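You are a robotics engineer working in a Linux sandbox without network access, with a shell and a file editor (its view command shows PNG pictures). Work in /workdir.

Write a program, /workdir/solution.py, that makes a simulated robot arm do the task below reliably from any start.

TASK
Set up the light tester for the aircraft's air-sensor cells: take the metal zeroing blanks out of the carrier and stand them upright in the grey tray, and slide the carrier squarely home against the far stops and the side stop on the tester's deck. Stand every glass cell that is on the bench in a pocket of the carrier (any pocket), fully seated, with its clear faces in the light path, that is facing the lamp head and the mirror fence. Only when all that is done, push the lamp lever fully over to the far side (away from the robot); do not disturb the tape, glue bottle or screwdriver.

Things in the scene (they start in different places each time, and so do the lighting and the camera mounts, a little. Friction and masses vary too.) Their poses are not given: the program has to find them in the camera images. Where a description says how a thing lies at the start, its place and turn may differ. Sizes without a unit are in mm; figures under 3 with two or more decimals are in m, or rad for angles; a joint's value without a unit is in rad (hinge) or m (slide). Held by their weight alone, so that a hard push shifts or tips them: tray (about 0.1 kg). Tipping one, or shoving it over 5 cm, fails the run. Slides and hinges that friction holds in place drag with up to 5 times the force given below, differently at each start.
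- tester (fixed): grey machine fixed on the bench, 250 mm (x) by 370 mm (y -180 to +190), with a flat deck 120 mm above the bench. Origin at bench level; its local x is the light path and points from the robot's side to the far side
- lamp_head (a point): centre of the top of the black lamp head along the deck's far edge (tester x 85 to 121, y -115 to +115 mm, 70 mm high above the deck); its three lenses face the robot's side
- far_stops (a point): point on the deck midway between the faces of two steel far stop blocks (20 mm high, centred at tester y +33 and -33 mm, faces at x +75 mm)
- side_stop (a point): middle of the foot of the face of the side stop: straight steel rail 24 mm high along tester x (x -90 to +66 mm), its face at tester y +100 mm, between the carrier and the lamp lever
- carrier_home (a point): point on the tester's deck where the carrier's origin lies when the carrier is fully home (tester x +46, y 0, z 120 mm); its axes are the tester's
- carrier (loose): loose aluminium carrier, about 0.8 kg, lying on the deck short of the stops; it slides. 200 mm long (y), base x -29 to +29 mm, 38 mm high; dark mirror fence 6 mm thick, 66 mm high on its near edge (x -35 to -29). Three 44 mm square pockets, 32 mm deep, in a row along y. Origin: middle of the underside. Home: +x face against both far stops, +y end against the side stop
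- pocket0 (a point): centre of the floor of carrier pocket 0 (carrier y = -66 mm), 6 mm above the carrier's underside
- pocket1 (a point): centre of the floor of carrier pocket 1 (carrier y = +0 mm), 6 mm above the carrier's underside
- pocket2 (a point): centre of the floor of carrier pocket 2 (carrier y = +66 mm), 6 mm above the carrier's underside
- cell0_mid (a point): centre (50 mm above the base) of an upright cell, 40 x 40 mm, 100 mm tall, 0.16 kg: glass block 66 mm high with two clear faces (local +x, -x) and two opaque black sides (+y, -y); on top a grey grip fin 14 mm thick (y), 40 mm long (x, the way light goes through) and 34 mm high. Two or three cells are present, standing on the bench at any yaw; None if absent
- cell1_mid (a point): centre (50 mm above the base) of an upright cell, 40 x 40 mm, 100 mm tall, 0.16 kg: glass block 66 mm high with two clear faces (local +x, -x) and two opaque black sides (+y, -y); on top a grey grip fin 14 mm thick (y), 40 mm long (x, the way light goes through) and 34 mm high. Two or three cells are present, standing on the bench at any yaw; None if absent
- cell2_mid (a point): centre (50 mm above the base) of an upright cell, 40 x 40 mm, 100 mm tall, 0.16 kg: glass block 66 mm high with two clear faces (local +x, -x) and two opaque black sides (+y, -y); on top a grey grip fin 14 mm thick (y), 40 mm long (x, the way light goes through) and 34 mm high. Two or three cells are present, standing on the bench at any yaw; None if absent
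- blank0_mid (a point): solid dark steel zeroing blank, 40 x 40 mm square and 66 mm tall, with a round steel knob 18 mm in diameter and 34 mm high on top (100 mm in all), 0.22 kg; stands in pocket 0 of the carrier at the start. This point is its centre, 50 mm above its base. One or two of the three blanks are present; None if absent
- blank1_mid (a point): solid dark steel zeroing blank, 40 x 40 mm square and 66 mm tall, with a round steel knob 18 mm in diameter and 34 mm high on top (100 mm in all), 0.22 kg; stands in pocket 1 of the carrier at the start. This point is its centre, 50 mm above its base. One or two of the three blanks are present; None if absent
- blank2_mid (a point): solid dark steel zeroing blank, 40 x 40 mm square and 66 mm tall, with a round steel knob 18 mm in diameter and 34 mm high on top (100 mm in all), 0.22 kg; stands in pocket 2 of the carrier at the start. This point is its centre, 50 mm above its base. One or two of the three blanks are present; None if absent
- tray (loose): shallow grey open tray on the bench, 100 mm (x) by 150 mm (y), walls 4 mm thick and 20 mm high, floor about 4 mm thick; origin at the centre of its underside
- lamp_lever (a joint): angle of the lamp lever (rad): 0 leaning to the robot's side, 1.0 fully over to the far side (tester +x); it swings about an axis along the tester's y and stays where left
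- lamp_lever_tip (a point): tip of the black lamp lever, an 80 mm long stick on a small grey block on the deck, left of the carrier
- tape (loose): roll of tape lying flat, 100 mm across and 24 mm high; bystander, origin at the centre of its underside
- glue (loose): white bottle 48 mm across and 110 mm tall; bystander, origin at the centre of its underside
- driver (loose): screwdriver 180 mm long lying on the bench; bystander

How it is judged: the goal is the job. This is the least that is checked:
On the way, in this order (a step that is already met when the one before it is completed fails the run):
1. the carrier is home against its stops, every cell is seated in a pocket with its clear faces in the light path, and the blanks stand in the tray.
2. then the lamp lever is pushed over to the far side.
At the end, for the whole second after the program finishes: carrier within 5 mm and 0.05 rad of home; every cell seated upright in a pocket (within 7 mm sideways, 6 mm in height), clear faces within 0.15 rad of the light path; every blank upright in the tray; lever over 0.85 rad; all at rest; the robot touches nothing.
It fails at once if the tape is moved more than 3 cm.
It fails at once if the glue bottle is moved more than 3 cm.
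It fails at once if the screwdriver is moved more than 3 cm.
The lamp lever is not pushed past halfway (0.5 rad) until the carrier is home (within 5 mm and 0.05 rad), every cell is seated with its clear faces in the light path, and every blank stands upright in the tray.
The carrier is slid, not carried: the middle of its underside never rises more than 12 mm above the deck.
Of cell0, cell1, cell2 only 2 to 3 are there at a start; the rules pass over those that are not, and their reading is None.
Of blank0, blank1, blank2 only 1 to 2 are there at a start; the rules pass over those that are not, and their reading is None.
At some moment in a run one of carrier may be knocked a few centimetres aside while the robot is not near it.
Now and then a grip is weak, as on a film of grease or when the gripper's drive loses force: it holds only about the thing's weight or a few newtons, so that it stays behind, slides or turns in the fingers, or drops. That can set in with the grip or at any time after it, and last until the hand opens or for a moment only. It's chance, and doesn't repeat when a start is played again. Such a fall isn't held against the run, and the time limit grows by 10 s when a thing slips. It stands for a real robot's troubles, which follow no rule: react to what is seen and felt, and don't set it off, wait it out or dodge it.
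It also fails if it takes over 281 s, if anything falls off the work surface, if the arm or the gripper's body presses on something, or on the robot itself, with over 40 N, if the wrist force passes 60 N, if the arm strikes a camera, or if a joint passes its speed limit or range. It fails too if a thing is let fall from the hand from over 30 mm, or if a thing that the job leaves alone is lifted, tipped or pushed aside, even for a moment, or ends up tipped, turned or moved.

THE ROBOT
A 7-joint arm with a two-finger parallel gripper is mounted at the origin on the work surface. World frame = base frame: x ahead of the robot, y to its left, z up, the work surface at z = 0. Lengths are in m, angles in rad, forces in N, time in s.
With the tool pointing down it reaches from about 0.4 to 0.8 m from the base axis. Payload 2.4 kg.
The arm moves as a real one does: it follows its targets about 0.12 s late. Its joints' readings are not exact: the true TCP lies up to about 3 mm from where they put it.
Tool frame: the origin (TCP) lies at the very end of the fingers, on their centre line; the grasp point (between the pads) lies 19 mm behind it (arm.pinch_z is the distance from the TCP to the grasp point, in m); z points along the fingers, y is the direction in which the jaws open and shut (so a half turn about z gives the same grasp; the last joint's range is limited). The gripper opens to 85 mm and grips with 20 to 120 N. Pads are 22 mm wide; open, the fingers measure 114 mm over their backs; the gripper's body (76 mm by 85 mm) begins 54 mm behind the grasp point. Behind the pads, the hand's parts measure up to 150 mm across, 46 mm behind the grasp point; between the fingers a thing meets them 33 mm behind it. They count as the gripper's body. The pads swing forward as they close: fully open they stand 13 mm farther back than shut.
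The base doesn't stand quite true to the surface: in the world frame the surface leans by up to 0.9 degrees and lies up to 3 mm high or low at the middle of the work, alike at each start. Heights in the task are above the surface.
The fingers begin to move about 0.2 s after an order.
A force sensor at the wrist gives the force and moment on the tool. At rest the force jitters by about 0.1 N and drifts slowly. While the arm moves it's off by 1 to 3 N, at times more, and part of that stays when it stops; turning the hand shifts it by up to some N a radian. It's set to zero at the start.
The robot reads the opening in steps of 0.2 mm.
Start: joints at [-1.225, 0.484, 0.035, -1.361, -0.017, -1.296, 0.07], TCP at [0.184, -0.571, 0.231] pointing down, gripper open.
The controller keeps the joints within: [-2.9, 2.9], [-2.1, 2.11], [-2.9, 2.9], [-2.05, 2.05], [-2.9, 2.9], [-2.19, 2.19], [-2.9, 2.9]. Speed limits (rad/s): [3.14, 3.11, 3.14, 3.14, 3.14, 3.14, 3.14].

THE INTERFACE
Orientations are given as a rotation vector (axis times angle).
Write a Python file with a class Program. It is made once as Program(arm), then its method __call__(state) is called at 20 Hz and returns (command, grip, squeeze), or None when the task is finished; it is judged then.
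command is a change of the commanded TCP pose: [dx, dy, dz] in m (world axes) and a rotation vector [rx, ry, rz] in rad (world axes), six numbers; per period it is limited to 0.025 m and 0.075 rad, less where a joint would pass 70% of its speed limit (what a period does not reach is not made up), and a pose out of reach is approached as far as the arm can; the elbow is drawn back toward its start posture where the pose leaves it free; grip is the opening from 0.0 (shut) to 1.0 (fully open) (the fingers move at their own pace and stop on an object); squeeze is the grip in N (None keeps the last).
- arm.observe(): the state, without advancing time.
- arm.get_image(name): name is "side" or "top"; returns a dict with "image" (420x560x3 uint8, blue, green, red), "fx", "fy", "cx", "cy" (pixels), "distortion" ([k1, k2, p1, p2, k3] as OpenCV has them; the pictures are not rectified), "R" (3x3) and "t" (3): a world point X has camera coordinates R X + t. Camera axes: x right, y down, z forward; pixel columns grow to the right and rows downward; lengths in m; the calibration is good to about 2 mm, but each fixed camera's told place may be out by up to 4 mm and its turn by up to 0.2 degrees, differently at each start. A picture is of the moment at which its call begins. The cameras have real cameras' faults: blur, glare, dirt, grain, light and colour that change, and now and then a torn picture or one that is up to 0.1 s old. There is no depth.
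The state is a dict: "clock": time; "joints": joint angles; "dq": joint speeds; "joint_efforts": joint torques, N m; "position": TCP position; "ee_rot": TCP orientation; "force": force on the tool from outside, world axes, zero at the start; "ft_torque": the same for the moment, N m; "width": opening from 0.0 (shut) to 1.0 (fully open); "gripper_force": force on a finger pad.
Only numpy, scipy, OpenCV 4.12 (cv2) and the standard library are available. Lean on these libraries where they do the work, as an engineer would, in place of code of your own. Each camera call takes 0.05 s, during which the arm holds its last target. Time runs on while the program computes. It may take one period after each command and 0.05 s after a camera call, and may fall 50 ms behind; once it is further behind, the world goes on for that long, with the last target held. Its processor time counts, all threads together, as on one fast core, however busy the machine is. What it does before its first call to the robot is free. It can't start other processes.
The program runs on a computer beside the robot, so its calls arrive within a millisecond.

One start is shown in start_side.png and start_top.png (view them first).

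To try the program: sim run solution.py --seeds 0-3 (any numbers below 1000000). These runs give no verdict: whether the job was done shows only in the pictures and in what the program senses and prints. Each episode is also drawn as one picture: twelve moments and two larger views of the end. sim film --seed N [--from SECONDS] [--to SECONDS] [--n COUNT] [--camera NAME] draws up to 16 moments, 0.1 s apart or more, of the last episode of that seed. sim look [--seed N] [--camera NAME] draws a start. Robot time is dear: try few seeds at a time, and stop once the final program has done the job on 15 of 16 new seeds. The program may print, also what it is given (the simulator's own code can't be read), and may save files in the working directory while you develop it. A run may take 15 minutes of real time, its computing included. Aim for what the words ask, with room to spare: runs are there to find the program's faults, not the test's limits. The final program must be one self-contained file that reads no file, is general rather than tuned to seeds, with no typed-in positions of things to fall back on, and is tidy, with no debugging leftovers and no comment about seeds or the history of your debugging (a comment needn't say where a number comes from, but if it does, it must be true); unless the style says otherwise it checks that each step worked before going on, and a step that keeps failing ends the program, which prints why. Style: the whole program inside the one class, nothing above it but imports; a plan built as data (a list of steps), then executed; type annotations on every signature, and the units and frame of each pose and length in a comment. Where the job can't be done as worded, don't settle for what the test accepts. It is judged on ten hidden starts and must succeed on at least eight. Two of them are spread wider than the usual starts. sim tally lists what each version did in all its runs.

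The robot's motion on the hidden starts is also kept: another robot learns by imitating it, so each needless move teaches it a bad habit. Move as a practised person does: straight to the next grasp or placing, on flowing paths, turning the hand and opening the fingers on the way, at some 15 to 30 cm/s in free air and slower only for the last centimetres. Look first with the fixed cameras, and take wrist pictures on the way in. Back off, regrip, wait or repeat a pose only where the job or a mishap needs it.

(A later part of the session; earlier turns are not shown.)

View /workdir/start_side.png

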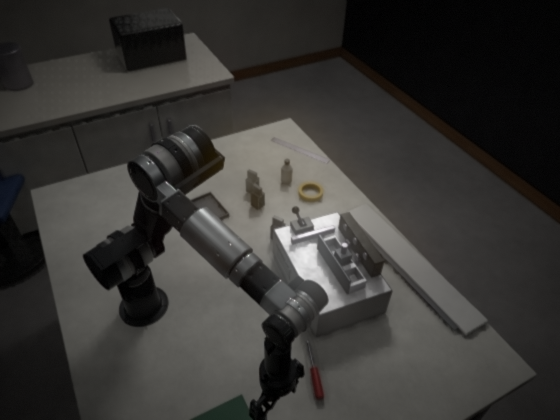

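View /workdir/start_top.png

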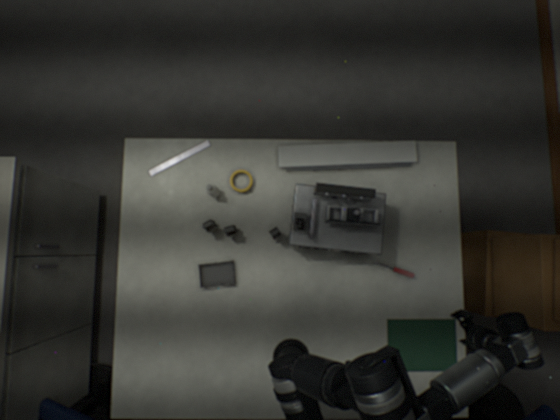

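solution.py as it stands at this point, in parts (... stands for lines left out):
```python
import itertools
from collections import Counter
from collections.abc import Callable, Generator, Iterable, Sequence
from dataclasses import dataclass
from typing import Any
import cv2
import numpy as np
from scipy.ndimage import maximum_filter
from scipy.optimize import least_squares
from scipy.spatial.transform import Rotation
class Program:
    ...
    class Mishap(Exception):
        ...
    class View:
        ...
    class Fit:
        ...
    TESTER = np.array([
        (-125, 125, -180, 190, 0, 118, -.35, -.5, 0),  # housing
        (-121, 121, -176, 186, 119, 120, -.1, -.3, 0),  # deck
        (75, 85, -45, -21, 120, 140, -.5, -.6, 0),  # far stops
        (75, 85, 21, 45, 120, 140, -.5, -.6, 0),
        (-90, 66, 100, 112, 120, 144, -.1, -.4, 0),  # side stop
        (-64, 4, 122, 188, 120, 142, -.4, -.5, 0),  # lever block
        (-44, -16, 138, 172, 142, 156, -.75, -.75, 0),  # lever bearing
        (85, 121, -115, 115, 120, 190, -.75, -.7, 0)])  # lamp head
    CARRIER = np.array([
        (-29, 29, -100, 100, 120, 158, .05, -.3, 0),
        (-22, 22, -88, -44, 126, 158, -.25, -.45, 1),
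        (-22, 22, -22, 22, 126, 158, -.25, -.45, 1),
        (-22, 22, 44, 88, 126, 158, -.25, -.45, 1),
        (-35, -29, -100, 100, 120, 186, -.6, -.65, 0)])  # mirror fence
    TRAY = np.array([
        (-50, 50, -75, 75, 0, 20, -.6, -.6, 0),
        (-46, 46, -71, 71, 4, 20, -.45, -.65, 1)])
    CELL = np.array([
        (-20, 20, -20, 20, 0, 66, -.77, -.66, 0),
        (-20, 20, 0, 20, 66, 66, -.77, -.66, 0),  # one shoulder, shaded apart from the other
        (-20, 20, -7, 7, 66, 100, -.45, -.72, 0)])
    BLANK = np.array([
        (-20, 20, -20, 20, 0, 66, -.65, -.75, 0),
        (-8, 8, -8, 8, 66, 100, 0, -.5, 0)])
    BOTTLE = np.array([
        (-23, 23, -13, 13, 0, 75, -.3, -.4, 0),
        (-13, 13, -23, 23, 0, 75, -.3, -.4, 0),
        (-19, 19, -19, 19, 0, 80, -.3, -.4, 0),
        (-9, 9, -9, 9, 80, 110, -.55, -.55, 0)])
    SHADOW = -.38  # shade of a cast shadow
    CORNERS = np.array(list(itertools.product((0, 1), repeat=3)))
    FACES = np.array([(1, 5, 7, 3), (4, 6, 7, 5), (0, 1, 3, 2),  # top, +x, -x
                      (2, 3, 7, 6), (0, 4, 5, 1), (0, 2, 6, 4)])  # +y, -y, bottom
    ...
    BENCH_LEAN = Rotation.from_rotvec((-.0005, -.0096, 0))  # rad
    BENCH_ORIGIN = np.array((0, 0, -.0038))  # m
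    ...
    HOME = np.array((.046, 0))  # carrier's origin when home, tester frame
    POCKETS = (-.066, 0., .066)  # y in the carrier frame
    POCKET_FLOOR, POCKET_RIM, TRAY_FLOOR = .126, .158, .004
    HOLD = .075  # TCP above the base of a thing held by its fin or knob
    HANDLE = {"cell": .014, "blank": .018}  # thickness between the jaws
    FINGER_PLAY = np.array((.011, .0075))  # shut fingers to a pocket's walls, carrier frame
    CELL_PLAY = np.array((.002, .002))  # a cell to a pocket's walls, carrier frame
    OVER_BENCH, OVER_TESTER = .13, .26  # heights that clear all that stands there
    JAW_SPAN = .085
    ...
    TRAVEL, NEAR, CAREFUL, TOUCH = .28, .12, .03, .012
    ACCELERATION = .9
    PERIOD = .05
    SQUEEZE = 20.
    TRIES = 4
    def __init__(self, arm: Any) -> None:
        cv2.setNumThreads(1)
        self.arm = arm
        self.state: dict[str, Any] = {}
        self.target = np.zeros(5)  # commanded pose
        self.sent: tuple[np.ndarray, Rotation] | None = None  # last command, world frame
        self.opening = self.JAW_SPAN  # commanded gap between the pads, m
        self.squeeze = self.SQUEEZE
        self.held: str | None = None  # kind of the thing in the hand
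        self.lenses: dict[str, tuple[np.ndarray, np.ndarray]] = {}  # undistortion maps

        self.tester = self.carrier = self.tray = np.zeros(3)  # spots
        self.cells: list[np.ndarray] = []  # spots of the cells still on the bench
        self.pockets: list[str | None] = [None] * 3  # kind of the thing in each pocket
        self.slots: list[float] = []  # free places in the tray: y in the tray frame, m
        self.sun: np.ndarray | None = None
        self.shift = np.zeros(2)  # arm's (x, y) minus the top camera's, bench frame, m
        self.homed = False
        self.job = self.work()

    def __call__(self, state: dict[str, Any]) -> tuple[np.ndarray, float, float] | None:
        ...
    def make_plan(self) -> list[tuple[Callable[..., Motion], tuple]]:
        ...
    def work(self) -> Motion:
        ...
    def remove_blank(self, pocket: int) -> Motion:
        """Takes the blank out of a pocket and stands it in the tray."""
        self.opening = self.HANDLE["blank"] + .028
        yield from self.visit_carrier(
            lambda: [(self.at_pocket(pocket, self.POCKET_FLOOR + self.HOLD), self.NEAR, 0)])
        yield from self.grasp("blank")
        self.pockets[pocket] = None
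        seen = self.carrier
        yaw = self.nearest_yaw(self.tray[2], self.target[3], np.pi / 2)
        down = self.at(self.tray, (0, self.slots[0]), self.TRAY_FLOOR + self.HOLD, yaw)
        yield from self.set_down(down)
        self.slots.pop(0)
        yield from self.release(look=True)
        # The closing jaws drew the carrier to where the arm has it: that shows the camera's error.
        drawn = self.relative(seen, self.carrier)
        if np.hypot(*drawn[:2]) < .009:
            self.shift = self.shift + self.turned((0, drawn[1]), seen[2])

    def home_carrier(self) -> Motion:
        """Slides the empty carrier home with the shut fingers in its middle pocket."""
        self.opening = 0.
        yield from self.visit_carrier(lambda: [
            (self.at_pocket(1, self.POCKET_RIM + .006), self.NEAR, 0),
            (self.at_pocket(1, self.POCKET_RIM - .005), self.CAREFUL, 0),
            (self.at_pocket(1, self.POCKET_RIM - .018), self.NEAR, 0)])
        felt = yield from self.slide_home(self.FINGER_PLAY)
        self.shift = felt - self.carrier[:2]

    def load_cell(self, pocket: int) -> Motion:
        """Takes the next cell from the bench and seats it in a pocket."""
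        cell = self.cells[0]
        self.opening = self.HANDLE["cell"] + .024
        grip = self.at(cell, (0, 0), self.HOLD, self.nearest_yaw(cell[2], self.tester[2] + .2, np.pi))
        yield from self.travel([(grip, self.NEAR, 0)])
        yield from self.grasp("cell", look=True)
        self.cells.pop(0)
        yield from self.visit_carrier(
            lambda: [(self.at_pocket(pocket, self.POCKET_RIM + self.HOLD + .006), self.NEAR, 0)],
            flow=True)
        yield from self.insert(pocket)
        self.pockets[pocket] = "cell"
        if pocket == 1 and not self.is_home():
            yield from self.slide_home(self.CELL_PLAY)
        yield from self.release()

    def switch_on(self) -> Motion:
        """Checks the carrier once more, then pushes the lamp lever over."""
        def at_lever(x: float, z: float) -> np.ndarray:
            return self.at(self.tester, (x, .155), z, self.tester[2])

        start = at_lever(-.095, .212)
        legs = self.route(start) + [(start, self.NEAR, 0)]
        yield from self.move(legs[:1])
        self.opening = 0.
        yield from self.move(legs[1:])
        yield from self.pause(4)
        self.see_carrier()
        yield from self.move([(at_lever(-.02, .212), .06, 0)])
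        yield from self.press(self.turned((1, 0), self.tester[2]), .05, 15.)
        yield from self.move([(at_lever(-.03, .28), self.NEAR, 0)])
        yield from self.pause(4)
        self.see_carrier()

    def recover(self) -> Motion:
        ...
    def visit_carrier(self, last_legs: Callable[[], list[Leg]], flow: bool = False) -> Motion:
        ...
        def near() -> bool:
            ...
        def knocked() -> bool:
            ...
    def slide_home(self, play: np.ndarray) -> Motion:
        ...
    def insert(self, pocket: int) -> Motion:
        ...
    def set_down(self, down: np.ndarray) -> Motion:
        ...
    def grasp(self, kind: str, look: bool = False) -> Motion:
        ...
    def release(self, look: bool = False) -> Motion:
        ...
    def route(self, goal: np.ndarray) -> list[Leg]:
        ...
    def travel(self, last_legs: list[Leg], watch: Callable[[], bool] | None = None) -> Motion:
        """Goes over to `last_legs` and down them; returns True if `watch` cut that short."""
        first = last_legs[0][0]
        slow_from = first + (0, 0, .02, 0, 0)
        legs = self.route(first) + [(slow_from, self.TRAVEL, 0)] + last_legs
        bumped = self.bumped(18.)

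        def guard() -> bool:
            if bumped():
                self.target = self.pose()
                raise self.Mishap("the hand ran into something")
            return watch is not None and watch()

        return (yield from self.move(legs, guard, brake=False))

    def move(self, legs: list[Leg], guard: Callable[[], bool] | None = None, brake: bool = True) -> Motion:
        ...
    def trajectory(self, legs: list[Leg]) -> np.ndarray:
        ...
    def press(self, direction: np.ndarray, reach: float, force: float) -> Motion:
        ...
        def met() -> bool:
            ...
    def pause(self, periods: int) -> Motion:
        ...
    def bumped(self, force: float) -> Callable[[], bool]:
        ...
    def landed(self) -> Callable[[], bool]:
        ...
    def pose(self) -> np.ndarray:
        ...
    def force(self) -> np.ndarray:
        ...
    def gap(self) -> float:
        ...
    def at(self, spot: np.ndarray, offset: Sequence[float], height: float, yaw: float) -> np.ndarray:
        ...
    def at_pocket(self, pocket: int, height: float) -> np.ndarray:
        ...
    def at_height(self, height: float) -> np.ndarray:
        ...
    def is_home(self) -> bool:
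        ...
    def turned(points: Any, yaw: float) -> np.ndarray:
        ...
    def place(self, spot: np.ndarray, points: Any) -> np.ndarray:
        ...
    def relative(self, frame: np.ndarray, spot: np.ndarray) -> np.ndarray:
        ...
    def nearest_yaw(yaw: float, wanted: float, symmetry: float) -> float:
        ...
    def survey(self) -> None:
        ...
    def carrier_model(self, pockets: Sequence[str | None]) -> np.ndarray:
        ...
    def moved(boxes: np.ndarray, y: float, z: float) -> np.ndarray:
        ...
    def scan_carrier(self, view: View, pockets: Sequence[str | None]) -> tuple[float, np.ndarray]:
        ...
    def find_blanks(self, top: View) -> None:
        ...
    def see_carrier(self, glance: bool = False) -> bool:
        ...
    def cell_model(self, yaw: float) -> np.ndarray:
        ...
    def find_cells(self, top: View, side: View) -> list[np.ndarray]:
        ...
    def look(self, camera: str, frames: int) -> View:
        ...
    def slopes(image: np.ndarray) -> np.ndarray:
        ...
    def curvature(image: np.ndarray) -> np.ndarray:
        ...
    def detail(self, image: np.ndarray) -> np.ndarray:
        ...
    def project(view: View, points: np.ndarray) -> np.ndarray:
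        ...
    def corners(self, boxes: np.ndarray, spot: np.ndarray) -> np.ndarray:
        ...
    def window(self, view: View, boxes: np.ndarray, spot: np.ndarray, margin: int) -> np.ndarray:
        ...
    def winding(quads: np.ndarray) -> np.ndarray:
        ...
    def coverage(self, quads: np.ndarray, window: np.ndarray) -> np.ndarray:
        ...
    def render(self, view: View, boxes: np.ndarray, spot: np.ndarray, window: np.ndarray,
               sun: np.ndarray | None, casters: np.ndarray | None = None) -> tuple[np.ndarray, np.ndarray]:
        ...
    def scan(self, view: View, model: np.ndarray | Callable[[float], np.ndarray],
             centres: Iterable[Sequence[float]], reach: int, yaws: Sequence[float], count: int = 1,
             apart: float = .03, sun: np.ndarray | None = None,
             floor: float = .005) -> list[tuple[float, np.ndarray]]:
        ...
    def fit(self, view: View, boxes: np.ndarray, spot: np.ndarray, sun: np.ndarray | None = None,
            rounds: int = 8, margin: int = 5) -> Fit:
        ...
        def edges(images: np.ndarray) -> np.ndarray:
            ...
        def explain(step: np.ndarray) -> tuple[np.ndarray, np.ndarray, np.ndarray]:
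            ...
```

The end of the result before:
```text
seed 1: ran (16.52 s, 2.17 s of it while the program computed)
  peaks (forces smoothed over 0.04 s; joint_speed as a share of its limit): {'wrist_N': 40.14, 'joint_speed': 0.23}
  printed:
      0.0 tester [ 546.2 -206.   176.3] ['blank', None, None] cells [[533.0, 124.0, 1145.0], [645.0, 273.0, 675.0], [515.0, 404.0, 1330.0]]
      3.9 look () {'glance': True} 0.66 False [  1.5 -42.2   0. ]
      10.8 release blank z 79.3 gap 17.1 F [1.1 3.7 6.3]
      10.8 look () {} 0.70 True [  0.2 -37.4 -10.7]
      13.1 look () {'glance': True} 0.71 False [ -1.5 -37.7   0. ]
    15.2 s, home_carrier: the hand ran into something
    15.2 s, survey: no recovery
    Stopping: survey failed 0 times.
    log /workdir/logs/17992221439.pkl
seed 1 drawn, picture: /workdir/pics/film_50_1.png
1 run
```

```bash
cd /workdir; cat > lg.py <<'E'
import pickle,numpy as np,sys,glob
np.set_printoptions(precision=1,suppress=True,linewidth=200)
f=sorted(glob.glob('logs/*.pkl'))[-1] if sys.argv[1]=='-' else f'logs/{sys.argv[1]}.pkl'
L,S,M=pickle.load(open(f,'rb')); t=M['tester']; c,s_=np.cos(t[2]),np.sin(t[2]); R=np.array([[c,s_,0],[-s_,c,0],[0,0,1]])
for s in [s for s in L if float(sys.argv[2])<=s['clock']<=float(sys.argv[3])][::int(sys.argv[4]) if len(sys.argv)>4 else 1]:
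    print('%.2f'%s['clock'],R@(s['pose'][:3]-[*t[:2],0])*1e3,'%.2f'%s['pose'][3],'err',R@(s['target']-s['pose'])[:3]*1e3,'F',R@s['force'],'T',(R@s['ft_torque']*100).round(),'w %.1f g %.1f'%(s['width']*85,s['gripper_force']),s['held'] or '')
E
python3 lg.py - 4 16 2
```

View /workdir/pics/film_50_1.png

```text
4.02 [-178.9 -188.3  260.3] -0.45 err [29.6 13.3 -0.3] F [ 1.9  3.3 -0.4] T [1. 1. 7.] w 46.0 g 0.0 
4.12 [-163.2 -181.3  260.5] -0.39 err [34.8 15.8 -0.5] F [2.5 2.8 0.6] T [-0.  3.  7.] w 46.0 g 0.0 
4.22 [-142.3 -172.   260.3] -0.32 err [34.7 15.9 -0.3] F [2.7 3.2 0. ] T [ 1. -1.  7.] w 46.0 g 0.0 
4.32 [-120.9 -162.2  260.1] -0.25 err [34.1 15.6 -0.1] F [ 3.3  3.6 -0.3] T [ 2. -1.  8.] w 46.0 g 0.0 
4.42 [ -99.9 -152.7  260. ] -0.18 err [34.  15.5 -0. ] F [2.9 4.  0.4] T [ 2. -1.  9.] w 46.0 g 0.0 
4.52 [ -79.  -143.3  260. ] -0.11 err [34.  15.5 -0. ] F [3.3 5.  0.5] T [ 3. -0.  9.] w 46.0 g 0.0 
4.62 [ -58.2 -133.9  260. ] -0.04 err [33.1 15.1 -0. ] F [3.1 5.1 0.3] T [ 3. -1. 10.] w 46.0 g 0.0 
4.72 [ -37.5 -124.5  260. ] 0.03 err [26.5 12.  -0.6] F [3.2 5.  0.1] T [ 3. -2. 10.] w 46.0 g 0.0 
4.82 [ -19.4 -116.2  259.7] 0.09 err [15.9  7.1 -6.3] F [3.  6.1 0.1] T [ 5. -4. 10.] w 46.0 g 0.0 
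4.92 [  -7.8 -110.8  257. ] 0.13 err [  6.8   2.8 -17.1] F [2.4 6.2 0.4] T [ 3. -1. 10.] w 46.0 g 0.0 
5.02 [  -0.8 -108.   249.2] 0.15 err [ -0.2   0.  -26.4] F [3.  6.  1.5] T [ 5. -6. 12.] w 46.0 g 0.0 
5.12 [  -0.1 -108.3  234.3] 0.16 err [ -0.8   0.4 -23.5] F [2.6 6.  0.1] T [ 3. -2. 12.] w 46.0 g 0.0 
5.22 [  -1.4 -108.4  219.1] 0.16 err [  0.4   0.5 -17. ] F [ 2.6  6.5 -0.4] T [ 3.  0. 11.] w 46.0 g 0.0 
5.32 [  -1.5 -108.3  207.7] 0.16 err [ 0.5  0.4 -6.7] F [ 2.2  6.1 -0.2] T [ 3. -1. 12.] w 46.0 g 0.0 
5.42 [  -1.7 -108.1  201.9] 0.16 err [ 0.7  0.2 -0.9] F [ 2.5  6.  -0.6] T [ 4. -1. 11.] w 46.0 g 0.0 
5.52 [  -1.5 -108.   201. ] 0.16 err [0.5 0.  0. ] F [2.5 5.9 0.3] T [ 2. -1. 11.] w 46.0 g 0.0 
5.62 [  -1.7 -107.7  200.8] 0.16 err [ 0.7 -0.3  0.2] F [2.1 5.7 1. ] T [-25.   2.  11.] w 32.8 g 1.0 
5.72 [  -1.4 -109.1  201.7] 0.16 err [ 0.4  1.2 -0.7] F [2.3 4.  2.2] T [-54.  -0.  11.] w 17.9 g 6.9 
5.82 [  -1.1 -108.6  201.4] 0.16 err [0.2 0.6 0.8] F [2.2 4.5 3. ] T [-19.   4.  11.] w 17.1 g 21.0 blank
5.92 [  -1.  -108.4  201.5] 0.16 err [0.1 0.5 9.4] F [ 2.2  4.4 -1.1] T [-32.   4.  12.] w 17.1 g 20.9 blank
6.02 [  -1.6 -107.6  203.9] 0.16 err [ 0.6 -0.3 24.6] F [ 2.4  4.8 -3.7] T [-34.  -0.  12.] w 17.1 g 21.2 blank
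6.12 [  -1.8 -107.3  214.7] 0.16 err [ 0.9 -0.7 39.6] F [ 2.7  5.5 -3.6] T [-23.   0.  11.] w 17.1 g 21.0 blank
6.22 [  -1.5 -107.1  235.6] 0.16 err [ 0.5 -0.8 46.5] F [ 2.7  6.8 -2.1] T [ 3. -2. 10.] w 17.1 g 20.6 blank
6.32 [  -1.6 -107.9  262.4] 0.16 err [ 0.6 -0.  44.9] F [ 2.3  6.3 -2.8] T [ 3. -2. 12.] w 17.1 g 20.6 blank
6.42 [  -1.6 -108.7  289.9] 0.16 err [-0.1  5.1 33.7] F [ 2.7  6.4 -1.1] T [ 2. -0. 11.] w 17.1 g 20.6 blank
6.52 [  -1.3 -107.6  312. ] 0.16 err [-2.1 14.5 20.4] F [ 2.5  5.1 -1.1] T [-4. -2. 11.] w 17.1 g 20.6 blank
6.62 [  -1.5 -100.4  325.4] 0.15 err [-4.9 26.1  9.6] F [ 2.3  5.9 -2.4] T [ 1.  1. 11.] w 17.1 g 20.6 blank
6.72 [ -3.3 -86.6 332.6] 0.15 err [-7.2 38.6  2.4] F [ 1.9  4.  -0.9] T [-6. -2. 11.] w 17.1 g 20.6 blank
6.82 [ -7.5 -64.7 334.3] 0.14 err [-7.3 43.9  0.7] F [ 2.6  5.5 -3.4] T [-3. -2. 11.] w 17.1 g 20.6 blank
6.92 [-12.  -37.8 334.8] 0.13 err [-7.2 44.3  0.2] F [ 1.7  6.5 -2.5] T [ 3. -0. 11.] w 17.1 g 20.6 blank
7.02 [-16.3 -10.3 335.4] 0.12 err [-7.2 44.1 -0.4] F [ 2.4  5.6 -2.3] T [ 3. -1. 10.] w 17.1 g 20.6 blank
7.12 [-20.6  17.  335.6] 0.11 err [-7.2 44.  -0.6] F [ 2.2  7.2 -1.5] T [ 4. -1. 11.] w 17.1 g 20.6 blank
7.22 [-25.   44.3 335.6] 0.10 err [-7.2 44.  -0.6] F [ 2.8  5.9 -2.8] T [ 3. -1. 11.] w 17.1 g 20.6 blank
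7.32 [-29.4  71.5 335.6] 0.09 err [-7.1 44.  -0.6] F [ 2.1  5.  -2.1] T [ 3. -1. 11.] w 17.1 g 20.6 blank
7.42 [-33.8  98.7 335.6] 0.08 err [-7.  44.  -0.6] F [ 2.7  5.5 -2.2] T [ 4. -2. 10.] w 17.1 g 20.6 blank
7.52 [-38.5 125.3 335.6] 0.07 err [-6.6 44.7 -0.6] F [ 2.4  5.6 -1.8] T [ 4. -2. 10.] w 17.1 g 20.6 blank
7.62 [-43.3 151.8 335.6] 0.05 err [-6.2 45.4 -0.6] F [ 2.   5.2 -2.7] T [ 2. -1. 10.] w 17.1 g 20.6 blank
7.72 [-47.5 179.  335.6] 0.04 err [-6.2 45.4 -2.1] F [ 2.8  5.3 -1.7] T [ 3. -1. 10.] w 17.1 g 20.6 blank
7.82 [-51.7 206.2 335.2] 0.03 err [-6.3 45.1 -5.8] F [ 1.8  5.8 -0.5] T [ 3. -0. 10.] w 17.1 g 20.6 blank
7.92 [-55.9 233.3 332.9] 0.02 err [ -6.4  44.4 -10.3] F [ 1.9  5.  -1.2] T [ 4. -1. 10.] w 17.1 g 20.6 blank
8.02 [-60.  259.9 327.8] 0.01 err [ -6.3  43.6 -13.9] F [ 2.4  6.2 -1. ] T [ 4. -1. 10.] w 17.1 g 20.6 blank
8.12 [-64.2 286.1 320.3] 0.00 err [ -6.2  43.4 -15.1] F [ 3.   5.6 -1.8] T [ 3. -1. 10.] w 17.1 g 20.6 blank
8.22 [-68.5 311.9 311.6] -0.01 err [ -6.1  43.4 -15.2] F [ 3.   5.8 -3. ] T [ 3. -1. 10.] w 17.1 g 20.6 blank
8.32 [-72.6 337.7 302.9] -0.02 err [ -6.1  43.5 -15.1] F [ 2.2  5.1 -2. ] T [ 2. -1. 10.] w 17.1 g 20.6 blank
8.42 [-76.8 363.8 294.5] -0.03 err [ -6.   43.2 -15.4] F [ 3.   5.  -1.1] T [ 2. -1. 10.] w 17.1 g 20.6 blank
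8.52 [-81.  389.9 286.3] -0.04 err [ -5.9  42.9 -16. ] F [ 2.2  5.4 -2. ] T [ 2. -0. 10.] w 17.1 g 20.6 blank
8.62 [-85.1 415.7 277.7] -0.05 err [ -6.   43.1 -16.1] F [ 3.1  5.7 -2.8] T [ 2. -1.  9.] w 17.1 g 20.6 blank
8.72 [-89.1 441.4 269. ] -0.06 err [ -6.   43.2 -16.1] F [ 2.6  4.8 -2.5] T [ 2. -0.  9.] w 17.1 g 20.6 blank
8.82 [-93.2 467.1 260.3] -0.07 err [ -6.   43.3 -16.1] F [ 2.9  4.2 -2.2] T [ 2. -1.  9.] w 17.1 g 20.6 blank
8.92 [-97.3 492.9 251.5] -0.08 err [ -6.   43.5 -16. ] F [ 2.   5.4 -2.3] T [ 4. -3.  9.] w 17.1 g 20.6 blank
9.02 [-102.4  518.   241.9] -0.09 err [ -5.1  44.2 -15.1] F [ 2.2  4.2 -3. ] T [1. 1. 8.] w 17.1 g 20.6 blank
9.12 [-106.5  543.6  233.1] -0.10 err [ -5.   44.4 -15. ] F [ 2.5  4.7 -1.7] T [ 2. -1.  9.] w 17.1 g 20.6 blank
9.22 [-110.5  569.4  224.5] -0.11 err [ -4.4  39.4 -18. ] F [ 3.1  4.8 -1.4] T [ 4. -1.  9.] w 17.1 g 20.6 blank
9.32 [-114.1  593.9  214.9] -0.12 err [ -2.7  27.4 -24.7] F [ 2.9  5.5 -1.9] T [10. -0.  9.] w 17.1 g 20.6 blank
9.42 [-117.4  613.   201.7] -0.12 err [ -0.3  13.7 -33.9] F [ 2.   5.8 -2.3] T [9. 4. 9.] w 17.1 g 20.6 blank
9.52 [-118.3  625.   184.3] -0.12 err [  0.5   2.  -43. ] F [ 2.4  5.8 -1.1] T [13. -1. 10.] w 17.1 g 20.6 blank
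9.62 [-118.7  628.4  160.4] -0.13 err [  0.9  -1.5 -37.7] F [ 2.2  5.2 -1.6] T [ 7. -2.  9.] w 17.1 g 20.6 blank
9.72 [-119.5  627.6  136.6] -0.13 err [  1.8  -0.7 -26.1] F [ 2.8  4.5 -2.7] T [ 2. -1.  9.] w 17.1 g 20.6 blank
9.82 [-119.7  627.2  119.9] -0.13 err [  1.9  -0.3 -20. ] F [ 3.3  4.3 -2. ] T [ 1. -1.  9.] w 17.1 g 20.6 blank
9.92 [-119.1  627.6  108. ] -0.13 err [  1.4  -0.6 -14.2] F [ 2.6  5.  -2.5] T [ 3. -1.  9.] w 17.1 g 20.6 blank
10.02 [-118.6  627.4   99.2] -0.13 err [  0.9  -0.4 -11.2] F [ 2.8  4.9 -2.5] T [ 2. -0.  9.] w 17.1 g 20.6 blank
10.12 [-118.   627.3   92.7] -0.13 err [ 0.2 -0.3 -8.7] F [ 2.9  4.5 -1.7] T [ 2. -2.  9.] w 17.1 g 20.6 blank
10.22 [-117.5  626.9   87.1] -0.13 err [-0.2  0.  -3.7] F [ 3.2  4.2 -2.1] T [ 1. -3.  9.] w 17.1 g 20.6 blank
10.32 [-118.1  626.5   84.1] -0.13 err [ 0.3  0.5 -1.6] F [ 3.   4.4 -2.2] T [ 2. -1. 10.] w 17.1 g 20.6 blank
10.42 [-118.7  626.    82.8] -0.13 err [ 0.9  1.  -1.4] F [ 2.7  4.6 -2.1] T [1. 1. 9.] w 17.1 g 20.6 blank
10.52 [-118.3  626.3   82. ] -0.13 err [ 0.6  0.6 -1.8] F [ 3.   4.5 -1.9] T [ 3. -1.  9.] w 17.1 g 20.6 blank
10.62 [-118.   626.7   81.1] -0.13 err [ 0.3  0.3 -2. ] F [ 3.1  4.7 -2.1] T [ 2. -1.  9.] w 17.1 g 20.6 blank
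10.72 [-118.   626.7   79.9] -0.13 err [ 0.2  0.2 -1.9] F [ 2.7  4.6 -2. ] T [ 2. -1.  9.] w 17.1 g 20.6 blank
10.82 [-117.7  626.7   79.3] -0.13 err [-0.2  0.   0. ] F [0.9 3.4 8.9] T [-20.  34.  10.] w 17.1 g 21.5 
10.97 [-117.8  626.9   79.4] -0.13 err [-0.1 -0.2 -0.1] F [ 3.2  4.7 -0.3] T [ 7. -9.  9.] w 17.1 g 20.6 
11.07 [-117.9  626.9   79.4] -0.13 err [ 0.  -0.2  1.1] F [2.9 4.7 0.3] T [ 2. -1.  9.] w 30.3 g 0.0 
11.17 [-117.7  627.    79.7] -0.13 err [-0.2 -0.2  9.7] F [ 3.1  4.7 -0.1] T [ 3. -2.  9.] w 37.0 g 0.0 
11.27 [-118.5  626.2   82.5] -0.13 err [ 0.6  0.5 24.5] F [ 3.   4.6 -1. ] T [ 1. -0.  9.] w 37.0 g 0.0 
11.37 [-118.8  625.9   94.2] -0.13 err [ 1.7 -3.9 29.7] F [ 3.2  4.9 -0.3] T [ 2. -1.  9.] w 23.9 g 0.0 
11.47 [-117.9  625.2  112.1] -0.13 err [  3.  -15.2  23. ] F [ 3.3  4.9 -2.4] T [ 8. -0.  9.] w 14.9 g 19.6 
11.57 [-116.7  619.4  127.3] -0.12 err [  5.5 -30.5  15.6] F [ 2.3  5.7 -1.8] T [14.  1.  9.] w 14.9 g 19.6 
11.67 [-113.1  605.5  138.3] -0.11 err [  6.6 -42.3  13.4] F [ 1.9  5.5 -2. ] T [16.  0.  9.] w 14.9 g 19.6 
11.77 [-109.1  582.4  146.7] -0.10 err [  7.2 -45.   13.8] F [ 2.8  5.1 -1.7] T [ 5.  0. 10.] w 14.9 g 19.6 
11.87 [-104.5  556.3  155.5] -0.09 err [  7.2 -44.7  13.9] F [ 2.1  5.2 -1.4] T [ 2. -1. 10.] w 14.9 g 19.6 
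11.97 [-99.6 530.3 164.5] -0.08 err [  7.  -44.6  13.8] F [ 3.3  3.9 -2. ] T [ 2. -0. 10.] w 14.9 g 19.6 
12.07 [-94.8 504.4 173.4] -0.07 err [  6.8 -44.5  13.7] F [ 3.2  5.5 -2.7] T [ 2. -1. 10.] w 14.9 g 19.6 
12.17 [-90.1 478.5 182.2] -0.06 err [  6.7 -44.5  13.7] F [ 3.   5.9 -2.5] T [ 3. -1. 10.] w 14.9 g 19.6 
12.27 [-86.5 452.2 190.3] -0.05 err [  7.7 -43.9  14.4] F [ 2.9  5.7 -2.7] T [ 1. -0. 10.] w 14.9 g 19.6 
12.37 [-82.2 426.2 198.8] -0.04 err [  8.1 -43.8  14.8] F [ 2.4  4.8 -2.4] T [ 2.  1. 11.] w 14.9 g 19.6 
12.47 [-77.4 400.5 207.7] -0.03 err [  7.9 -43.9  14.7] F [ 2.5  5.7 -1.6] T [ 3. -0. 10.] w 14.9 g 19.6 
12.57 [-72.7 374.7 216.6] -0.01 err [  7.9 -43.9  14.7] F [ 3.   5.5 -1.5] T [ 2. -1. 10.] w 14.9 g 19.6 
12.67 [-68.1 348.9 225.4] -0.00 err [  7.8 -44.   14.7] F [ 3.1  5.1 -1. ] T [ 3. -0. 10.] w 14.9 g 19.6 
12.77 [-63.4 323.2 234.5] 0.01 err [  7.8 -44.1  14.2] F [ 1.9  4.8 -1.4] T [ 3.  1. 10.] w 14.9 g 19.6 
12.87 [-58.6 297.4 243.9] 0.02 err [  7.8 -44.7  11.3] F [ 3.2  5.3 -2.3] T [ 3. -0. 11.] w 14.9 g 19.6 
12.97 [-53.7 271.3 252. ] 0.03 err [  7.7 -45.7   7. ] F [ 2.8  5.9 -1.1] T [ 4. -0. 11.] w 14.9 g 19.6 
13.07 [-48.8 244.8 257.7] 0.04 err [  7.7 -46.3   2.3] F [ 2.6  5.8 -1.6] T [ 4.  0. 11.] w 14.9 g 19.6 
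13.22 [-42.  206.7 260.9] 0.06 err [  5.8 -35.4  -0.9] F [ 3.8  3.7 -1.2] T [-16.  -3.  10.] w 14.9 g 19.6 
13.32 [-39.1 188.6 260.9] 0.07 err [  7.7 -44.6  -0.9] F [ 3.3  7.6 -2.3] T [17.  1. 11.] w 14.9 g 19.6 
13.42 [-33.9 164.3 261.3] 0.08 err [  7.4 -47.6  -1.3] F [ 2.3  5.5 -0.5] T [ 4. -1. 11.] w 9.0 g 0.0 
13.52 [-29.  136.2 261.6] 0.09 err [  7.4 -46.7  -1.6] F [ 2.6  5.6 -0.2] T [ 3. -0. 11.] w 0.0 g 0.0 
13.62 [-24.7 108.1 261.6] 0.10 err [  7.9 -45.8  -1.6] F [ 2.1  5.5 -0. ] T [ 3.  0. 11.] w 0.0 g 0.0 
13.72 [-20.2  80.1 261.7] 0.11 err [  8.3 -45.1  -1.7] F [ 2.2  5.7 -0.4] T [ 3. -0. 11.] w 0.0 g 0.0 
13.82 [-15.3  53.  261.8] 0.13 err [  8.3 -45.1  -1.8] F [ 3.2  4.9 -0.8] T [ 3. -1. 11.] w 0.0 g 0.0 
13.92 [-10.4  25.8 261.8] 0.14 err [  7.2 -39.3  -2.9] F [2.3 5.9 0.4] T [ 2. -0. 11.] w 0.0 g 0.0 
14.02 [ -5.8   0.5 261.4] 0.15 err [  4.9 -26.5  -9.5] F [ 2.6  4.8 -0.1] T [-1. -1. 11.] w 0.0 g 0.0 
14.12 [ -2.3 -17.9 257.8] 0.15 err [  2.5 -14.3 -19.9] F [3.2 5.  0.5] T [-4. -3. 11.] w 0.0 g 0.0 
14.22 [ -0.6 -28.3 248.2] 0.16 err [  1.   -4.5 -33.3] F [2.3 5.2 1. ] T [-2. -1. 11.] w 0.0 g 0.0 
14.32 [  1.3 -32.7 231.5] 0.16 err [ -1.   -0.1 -38.5] F [2.7 6.1 1.1] T [ 1. -2. 11.] w 0.0 g 0.0 
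14.42 [  0.9 -32.8 208.8] 0.17 err [ -0.5   0.  -29.3] F [ 2.2  6.1 -0.7] T [ 3. -1. 11.] w 0.0 g 0.0 
14.52 [  0.2 -32.1 189.7] 0.17 err [  0.1  -0.7 -21.6] F [ 2.1  6.7 -0.6] T [ 3. -0. 11.] w 0.0 g 0.0 
14.62 [  0.7 -32.  176.6] 0.17 err [ -0.4  -0.8 -13.5] F [ 2.7  6.5 -0.2] T [ 4. -1. 11.] w 0.0 g 0.0 
14.72 [  0.6 -32.1 167.3] 0.17 err [-0.2 -0.7 -7.3] F [ 2.5  6.1 -0.2] T [ 3. -1. 11.] w 0.0 g 0.0 
14.82 [  0.6 -32.4 162.8] 0.17 err [-0.2 -0.4 -5.7] F [ 2.5  6.  -0.1] T [ 4. -1. 11.] w 0.0 g 0.0 
14.92 [  0.7 -32.9 159.9] 0.17 err [-0.4  0.  -5.8] F [2.5 6.4 0.2] T [ 3. -2. 11.] w 0.0 g 0.0 
15.02 [  0.6 -33.  156.8] 0.17 err [-0.2  0.1 -7.4] F [2.4 5.7 0.3] T [ 3. -0. 11.] w 0.0 g 0.0 
15.12 [  0.6 -33.  153.1] 0.17 err [ -0.2   0.2 -12. ] F [2.2 6.  0.5] T [ 3. -1. 10.] w 0.0 g 0.0 
15.22 [  0.8 -33.4 150. ] 0.17 err [-0.1  0.2  0.6] F [-3.3 13.9 44.9] T [194.  97.  19.] w 0.0 g 22.6
```

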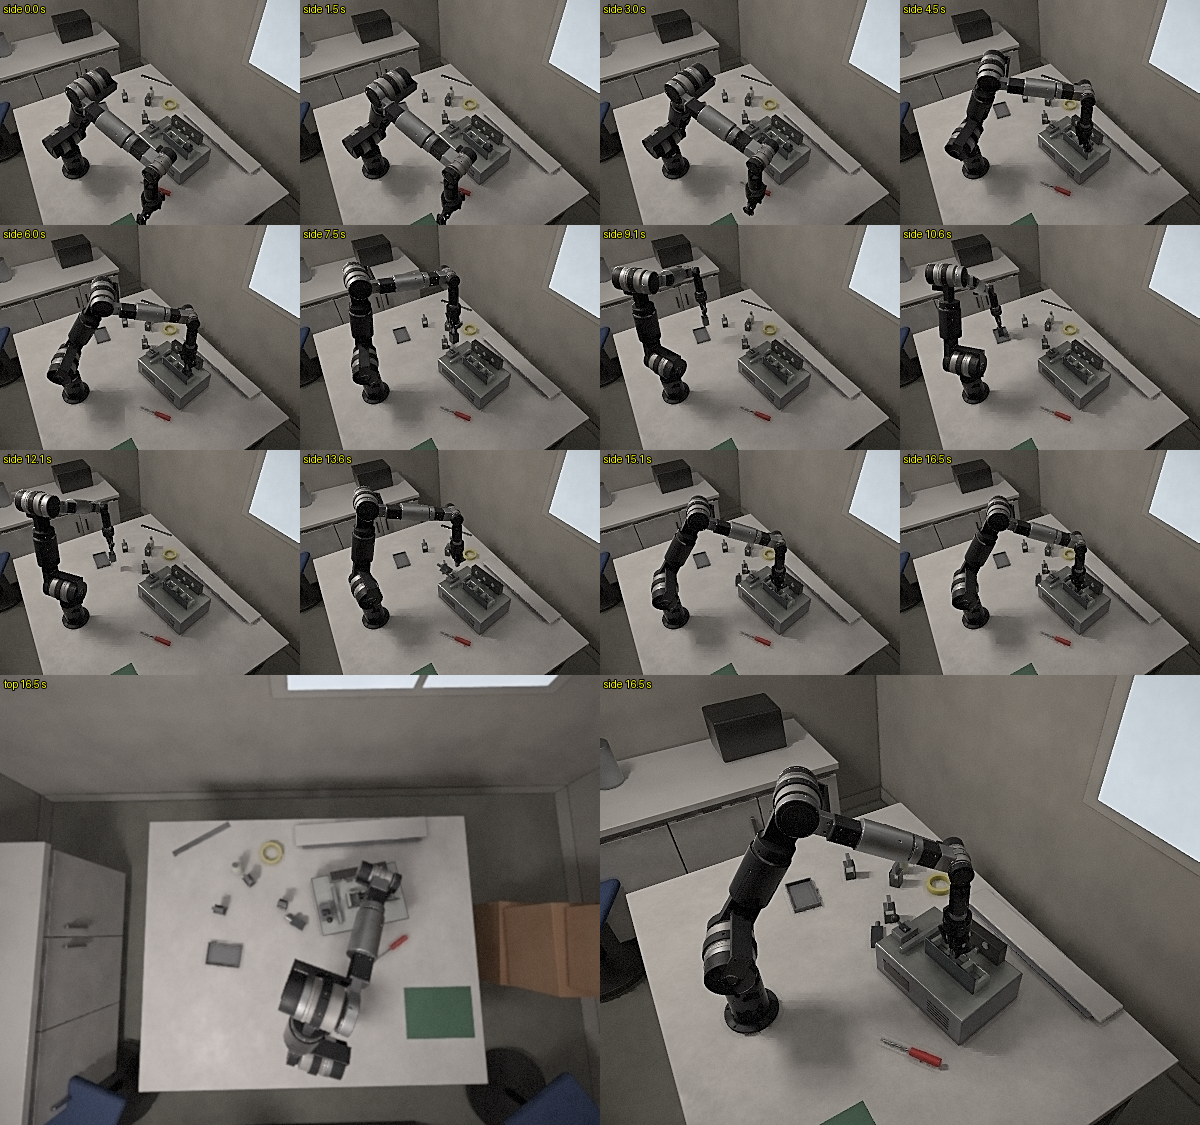

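```bash
cd /workdir; python3 - <<'E'
s=open('solution.py').read()
s=s.replace("self.shift = self.shift + self.turned((0, drawn[1]), seen[2])","self.shift = self.shift - self.turned((0, drawn[1]), seen[2])")
s=s.replace('''        self.opening = self.HANDLE["blank"] + .028
        yield from self.visit''','''        self.next_opening = self.HANDLE["blank"] + .028
        yield from self.visit''')
s=s.replace('''        self.opening = 0.
        yield from self.visit''','''        self.next_opening = 0.
        yield from self.visit''')
s=s.replace('self.opening = self.HANDLE["cell"] + .024','self.next_opening = self.HANDLE["cell"] + .024')
s=s.replace('''        legs = self.route(start) + [(start, self.NEAR, 0)]
        yield from self.move(legs[:1])
        self.opening = 0.
        yield from self.move(legs[1:])
''','''        self.next_opening = 0.
        yield from self.travel([(start, self.NEAR, 0)])
''')
s=s.replace('''        self.squeeze = self.SQUEEZE
''','''        self.next_opening: float | None = None  # gap to take up on the next travel, m
        self.squeeze = self.SQUEEZE
''')
s=s.replace('''        bumped = self.bumped(18.)

        def guard() -> bool:
''','''        bumped = self.bumped(18.)
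        clear = min(self.target[2] + .035, legs[0][0][2] - .001)

        def guard() -> bool:
            if self.next_opening is not None and self.target[2] > clear:
                self.opening, self.next_opening = self.next_opening, None
''')
s=s.replace('''        yield from self.visit_carrier(lambda: [
            (self.at_pocket(1, self.POCKET_RIM + .006), self.NEAR, 0),
            (self.at_pocket(1, self.POCKET_RIM - .005), self.CAREFUL, 0),
            (self.at_pocket(1, self.POCKET_RIM - .018), self.NEAR, 0)])
''','''        yield from self.visit_carrier(lambda: [(self.at_pocket(1, self.POCKET_RIM + .004), self.NEAR, 0)])
        if (yield from self.move([(self.at_height(self.POCKET_RIM - .018), self.CAREFUL, 0)], self.landed())):
            raise self.Mishap("the fingers landed on the carrier")
''')
open('solution.py','w').write(s)
E
cat > x1.py <<'E'
    def load_cell(s, p):
        yaw=s.tester[2]; X,Y=s.turned((1,0),yaw),s.turned((0,1),yaw)
        A=lambda x,y,z: s.at(s.tester,(x,y),z,yaw)
        def rel(c): return s.turned(c[:2]-s.shift-s.tester[:2],-yaw)*1e3
        s.next_opening=0
        for (x,y,z,d) in ((.103,-.137,.172,Y),(.103,-.137,.183,Y),(.103,.137,.172,-Y),(.103,.137,.183,-Y),(.14,.1,.172,-X),(.066,.1,.172,X)):
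            if np.hypot(*(A(x,y,z)-s.target)[:2])>.03: yield from s.travel([(A(x,y,z),.1,0)])
            else: yield from s.move([(A(x,y,s.target[2]),.1,0),(A(x,y,z),.1,0)])
            yield from s.pause(4); s.bumped(1)
            c=yield from s.press(d,.02,10.); s.say('touch',z*1e3,None if c is None else rel(c))
            yield from s.move([(A(x,y,z),.05,0)])
        yield from s.switch_on()
        s.TRIES=0; raise s.Mishap('end')
E
python3 mkdev.py x1.py; sim run dev.py --seeds 1; python3 lg.py - 14.4 20 2
```

```text
seed 1: ran (45.19 s, 1.99 s of it while the program computed)
  peaks (forces smoothed over 0.04 s; joint_speed as a share of its limit): {'wrist_N': 22.27, 'joint_speed': 0.32}
  printed:
      0.0 tester [ 546.2 -206.   176.3] ['blank', None, None] cells [[533.0, 124.0, 1145.0], [645.0, 273.0, 675.0], [515.0, 404.0, 1330.0]]
      3.7 look () {'glance': True} 0.66 False [  1.5 -42.2   0. ]
      10.6 release blank z 79.3 gap 17.1 F [1.2 3.8 6.3]
      10.6 look () {} 0.70 True [  0.3 -37.3 -11. ]
      13.0 look () {'glance': True} 0.72 False [ -1.5 -37.7   0. ]
      19.1 home felt [ 1.7 -6.4] prior [-0.1 -4.6]
      22.5 touch 172.0 [ 102.8 -129.2]
      25.0 touch 183.0 [ 102.8 -122. ]
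      29.2 touch 172.0 [102.9 127.2]
      31.7 touch 183.0 None
      35.1 touch 172.0 [131.9 100.7]
      38.2 touch 172.0 [73.8 99.9]
      40.4 look () {} 0.68 True [ 13.1 -27.7  22.1]
      43.8 look () {} 0.58 False [ 13.  -28.3  23.3]
    43.8 s, load_cell[0]: end
    Stopping: load_cell[0] failed 0 times.
    log /workdir/logs/17992221931.pkl
seed 1 drawn, picture: /workdir/pics/film_51_1.png
1 run
14.44 [  0.3 -41.  180.9] 0.17 err [ -0.1  -0.9 -17.8] F [ 2.3  6.6 -0.8] T [ 4. -1. 11.] w 0.0 g 0.0 
14.54 [  0.5 -41.3 169.7] 0.17 err [-0.4 -0.7 -8.4] F [ 2.7  6.4 -0.4] T [ 3. -1. 11.] w 0.0 g 0.0 
14.64 [  0.3 -41.3 163.5] 0.17 err [-0.1 -0.6 -5. ] F [ 2.5  6.4 -0.1] T [ 3. -0. 11.] w 0.0 g 0.0 
14.74 [  0.6 -41.9 161.1] 0.17 err [-0.4 -0.1 -5.6] F [2.5 6.  0.4] T [ 2. -1. 11.] w 0.0 g 0.0 
14.84 [  0.6 -42.1 158.4] 0.17 err [-0.4  0.2 -5.9] F [2.6 6.3 0.4] T [ 3. -1. 11.] w 0.0 g 0.0 
14.94 [  0.3 -42.1 155. ] 0.17 err [-0.1  0.1 -5.5] F [ 2.2  6.1 -0. ] T [ 3. -1. 11.] w 0.0 g 0.0 
15.04 [  0.2 -42.1 151.7] 0.17 err [-0.   0.1 -5.2] F [2.5 6.  0.1] T [ 3. -0. 11.] w 0.0 g 0.0 
15.14 [  0.1 -42.1 148.6] 0.17 err [ 0.   0.1 -5.1] F [2.4 5.8 0.3] T [ 3. -1. 11.] w 0.0 g 0.0 
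15.24 [  0.1 -42.  145.5] 0.17 err [ 0.1  0.1 -4.8] F [ 2.6  6.1 -0.1] T [ 3. -1. 11.] w 0.0 g 0.0 
15.34 [  0.1 -42.  142.6] 0.17 err [ 0.9  0.7 -2.6] F [ 2.6  5.9 -0.3] T [ 3. -1. 11.] w 0.0 g 0.0 
15.44 [  0.1 -41.8 140.4] 0.16 err [ 5.9  4.3 -0.4] F [2.4 5.8 0.1] T [ 2.  0. 11.] w 0.0 g 0.0 
15.54 [  1.6 -40.2 139.5] 0.16 err [9.7 6.9 0.5] F [ 2.   5.9 -0.1] T [ 2.  2. 11.] w 0.0 g 0.0 
15.64 [  6.6 -36.9 139.3] 0.16 err [10.   7.7  0.7] F [ 2.   5.6 -0.6] T [-16.  16.  11.] w -0.0 g 0.8 
15.74 [ 12.  -33.2 139.7] 0.17 err [9.9 8.1 0.3] F [ 1.7  5.7 -0.6] T [-10.  11.  11.] w -0.0 g 0.3 
15.84 [ 17.9 -28.5 139.8] 0.17 err [9.3 7.5 0.2] F [ 0.9  4.5 -0.3] T [-22.  24.  11.] w -0.0 g 0.7 
15.94 [ 23.5 -24.  139.9] 0.17 err [9.  7.1 0.1] F [1.8 4.7 0.1] T [-17.  18.  11.] w -0.0 g 0.6 
16.04 [ 28.9 -19.6 139.9] 0.17 err [8.9 6.8 0.1] F [ 1.   4.9 -0.4] T [-16.  22.  11.] w -0.0 g 0.8 
16.14 [ 34.3 -15.3 139.9] 0.17 err [8.8 6.7 0.1] F [ 0.9  4.9 -0.5] T [-16.  22.  11.] w -0.0 g 0.7 
16.24 [ 39.6 -11.2 139.9] 0.17 err [8.4 6.4 0.1] F [ 1.3  5.7 -0.6] T [-16.  21.  11.] w -0.0 g 0.7 
16.34 [ 44.9  -7.1 139.9] 0.18 err [4.3 3.  0.1] F [ 1.3  5.2 -0.3] T [-13.  19.  11.] w -0.0 g 0.7 
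16.44 [ 48.7  -4.2 139.9] 0.18 err [1.1 0.1 0.1] F [ 1.8  5.7 -0.1] T [-8. 14. 11.] w -0.0 g 0.7 
16.54 [ 49.5  -3.6 139.9] 0.18 err [ 1.4 -0.5  0.1] F [ 1.   5.1 -0.6] T [-16.  23.  11.] w -0.0 g 0.8 
16.64 [ 50.4  -3.2 139.9] 0.18 err [ 1.8 -1.   0.1] F [ 1.1  5.6 -0.9] T [-6. 26. 12.] w -0.0 g 0.8 
16.74 [ 51.6  -3.1 139.9] 0.18 err [ 1.8 -1.1  0.1] F [ 0.9  6.4 -0.7] T [ 4. 28. 11.] w -0.0 g 0.9 
16.84 [ 52.7  -3.3 139.9] 0.18 err [ 1.8 -0.9  0.1] F [ 1.   6.5 -1. ] T [ 9. 27. 10.] w -0.0 g 0.9 
16.94 [ 53.8  -3.5 139.9] 0.18 err [ 1.8 -0.6  0.1] F [ 1.   6.5 -0.7] T [10. 27. 11.] w -0.0 g 1.0 
17.04 [ 54.9  -3.8 139.9] 0.18 err [ 1.9 -0.3  0.1] F [ 0.8  6.4 -1.1] T [10. 26. 10.] w -0.0 g 1.0 
17.14 [ 56.   -4.  139.9] 0.18 err [ 2.  -0.1  0.1] F [ 0.9  6.5 -1.3] T [ 7. 27. 10.] w -0.0 g 1.0 
17.24 [ 57.1  -4.2 140. ] 0.18 err [2.1 0.  0. ] F [ 1.   6.3 -1.7] T [ 6. 28. 10.] w -0.0 g 1.0 
17.34 [ 57.7  -4.2 139.9] 0.18 err [2.7 0.1 0.1] F [-1.1  6.4 -1. ] T [10. 63. 12.] w -0.0 g 1.8 
17.44 [ 58.7  -4.5 139.9] 0.18 err [2.9 0.3 0.1] F [-3.9  6.8  0.5] T [ 12. 104.  15.] w -0.0 g 2.9 
17.54 [ 58.7  -4.5 140. ] 0.18 err [4.1 0.3 0. ] F [-6.3  7.5  2.1] T [ 25. 154.  15.] w -0.0 g 4.5 
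17.64 [ 58.7  -4.5 140. ] 0.17 err [5.3 0.3 0. ] F [-9.5  8.4  3.8] T [ 43. 209.  16.] w -0.0 g 6.1 
17.74 [ 58.7  -4.5 140. ] 0.17 err [-0.5 -0.   0. ] F [-12.5   9.6   5.7] T [ 60. 262.  16.] w -0.0 g 7.7 
17.84 [ 58.6  -4.5 140. ] 0.17 err [-0.5  0.4  0. ] F [-7.7 11.3  6.2] T [ 89. 179.  16.] w -0.0 g 5.6 
17.94 [ 58.6  -4.9 140. ] 0.18 err [-0.5  1.4  0. ] F [-0.1  7.6  0.2] T [28. 49. 12.] w -0.0 g 2.9 
18.04 [ 58.7  -4.9 139.9] 0.18 err [-0.5  2.5  0.1] F [ 0.6  4.8 -0.3] T [-20.  37.   9.] w -0.0 g 3.2 
18.14 [ 58.6  -4.4 139.9] 0.18 err [-0.5  3.2  0.1] F [ 1.9  4.4 -0.3] T [-24.  15.   9.] w -0.0 g 2.7 
18.24 [ 58.5  -3.3 140. ] 0.17 err [-0.3  3.3  0. ] F [ 2.8  4.6 -0.4] T [-24.  -2.  10.] w -0.0 g 1.2 
18.34 [ 58.2  -1.9 140. ] 0.17 err [-0.  3. -0.] F [ 2.7  4.6 -0.6] T [-24.  -1.  11.] w -0.0 g 0.7 
18.44 [ 58.1  -0.3 140. ] 0.17 err [0.1 2.6 0. ] F [ 2.3  4.8 -0.5] T [-22.   2.  11.] w -0.0 g 0.7 
18.54 [ 58.    0.8 140. ] 0.18 err [ 0.1  2.6 -0. ] F [ 2.4  1.9 -2. ] T [-74.  -0.  11.] w -0.0 g 2.1 
18.64 [ 58.    0.9 140.1] 0.17 err [ 0.2  3.8 -0.1] F [ 3.3 -0.8 -3.6] T [-122.  -14.    9.] w -0.0 g 3.3 
18.74 [ 57.5   1.  140.1] 0.17 err [ 0.6  4.9 -0.1] F [ 2.7 -2.9 -4.1] T [-161.   -3.    9.] w -0.0 g 4.4 
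18.84 [ 57.2   1.  140.1] 0.17 err [ 0.9  6.  -0.1] F [ 3.2 -5.  -5.2] T [-201.  -10.    7.] w -0.0 g 5.6 
18.94 [ 57.2   1.  140.2] 0.17 err [ 1.   7.2 -0.2] F [ 3.9 -7.6 -6.1] T [-244.  -22.    6.] w -0.0 g 6.7 
19.04 [ 57.1   1.  140.3] 0.17 err [ 0.1 -0.5 -0.1] F [ 4.2 -9.3 -6.6] T [-274.  -28.    5.] w -0.0 g 7.5 
19.14 [ 56.9   0.8 140.4] 0.17 err [ 0.3 -1.3  0.9] F [ 3.6  1.  -4.3] T [-85. -22.   8.] w -0.0 g 2.3 
19.24 [ 56.9   0.8 140.9] 0.18 err [ 0.3 -1.3  9. ] F [ 2.7  4.3 -1.6] T [-29.   1.  10.] w -0.0 g 0.8 
19.34 [ 56.7   1.  143.6] 0.18 err [ 0.5 -1.4 23.5] F [ 2.7  4.1 -2.8] T [-36.  -4.  10.] w -0.0 g 1.0 
19.44 [ 56.5   1.4 154.6] 0.18 err [ 0.7 -1.9 37.9] F [ 2.6  5.8 -0.9] T [ 4.  0. 10.] w -0.0 g 0.0 
19.54 [ 57.1   1.6 175.1] 0.18 err [ 0.  -2.1 44.5] F [ 2.3  5.4 -0.9] T [ 3.  0. 11.] w 0.0 g 0.0 
19.64 [ 57.8   1.8 201.4] 0.18 err [-0.3 -3.3 39.3] F [1.3 5.7 0.5] T [ 4. -0. 11.] w 0.0 g 0.0 
19.74 [ 58.6   1.2 227.2] 0.18 err [ 1.2 -9.4 26. ] F [2.2 5.9 0.8] T [ 5.  1. 11.] w 0.0 g 0.0 
19.84 [ 60.   -2.  246.1] 0.18 err [  4.1 -19.4  13.3] F [2.6 6.3 0.5] T [ 6.  0. 11.] w 0.0 g 0.0 
19.94 [ 63.  -10.4 258. ] 0.18 err [  8.3 -32.4   2. ] F [2.1 6.9 0.7] T [ 8.  1. 11.] w 0.0 g 0.0
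```

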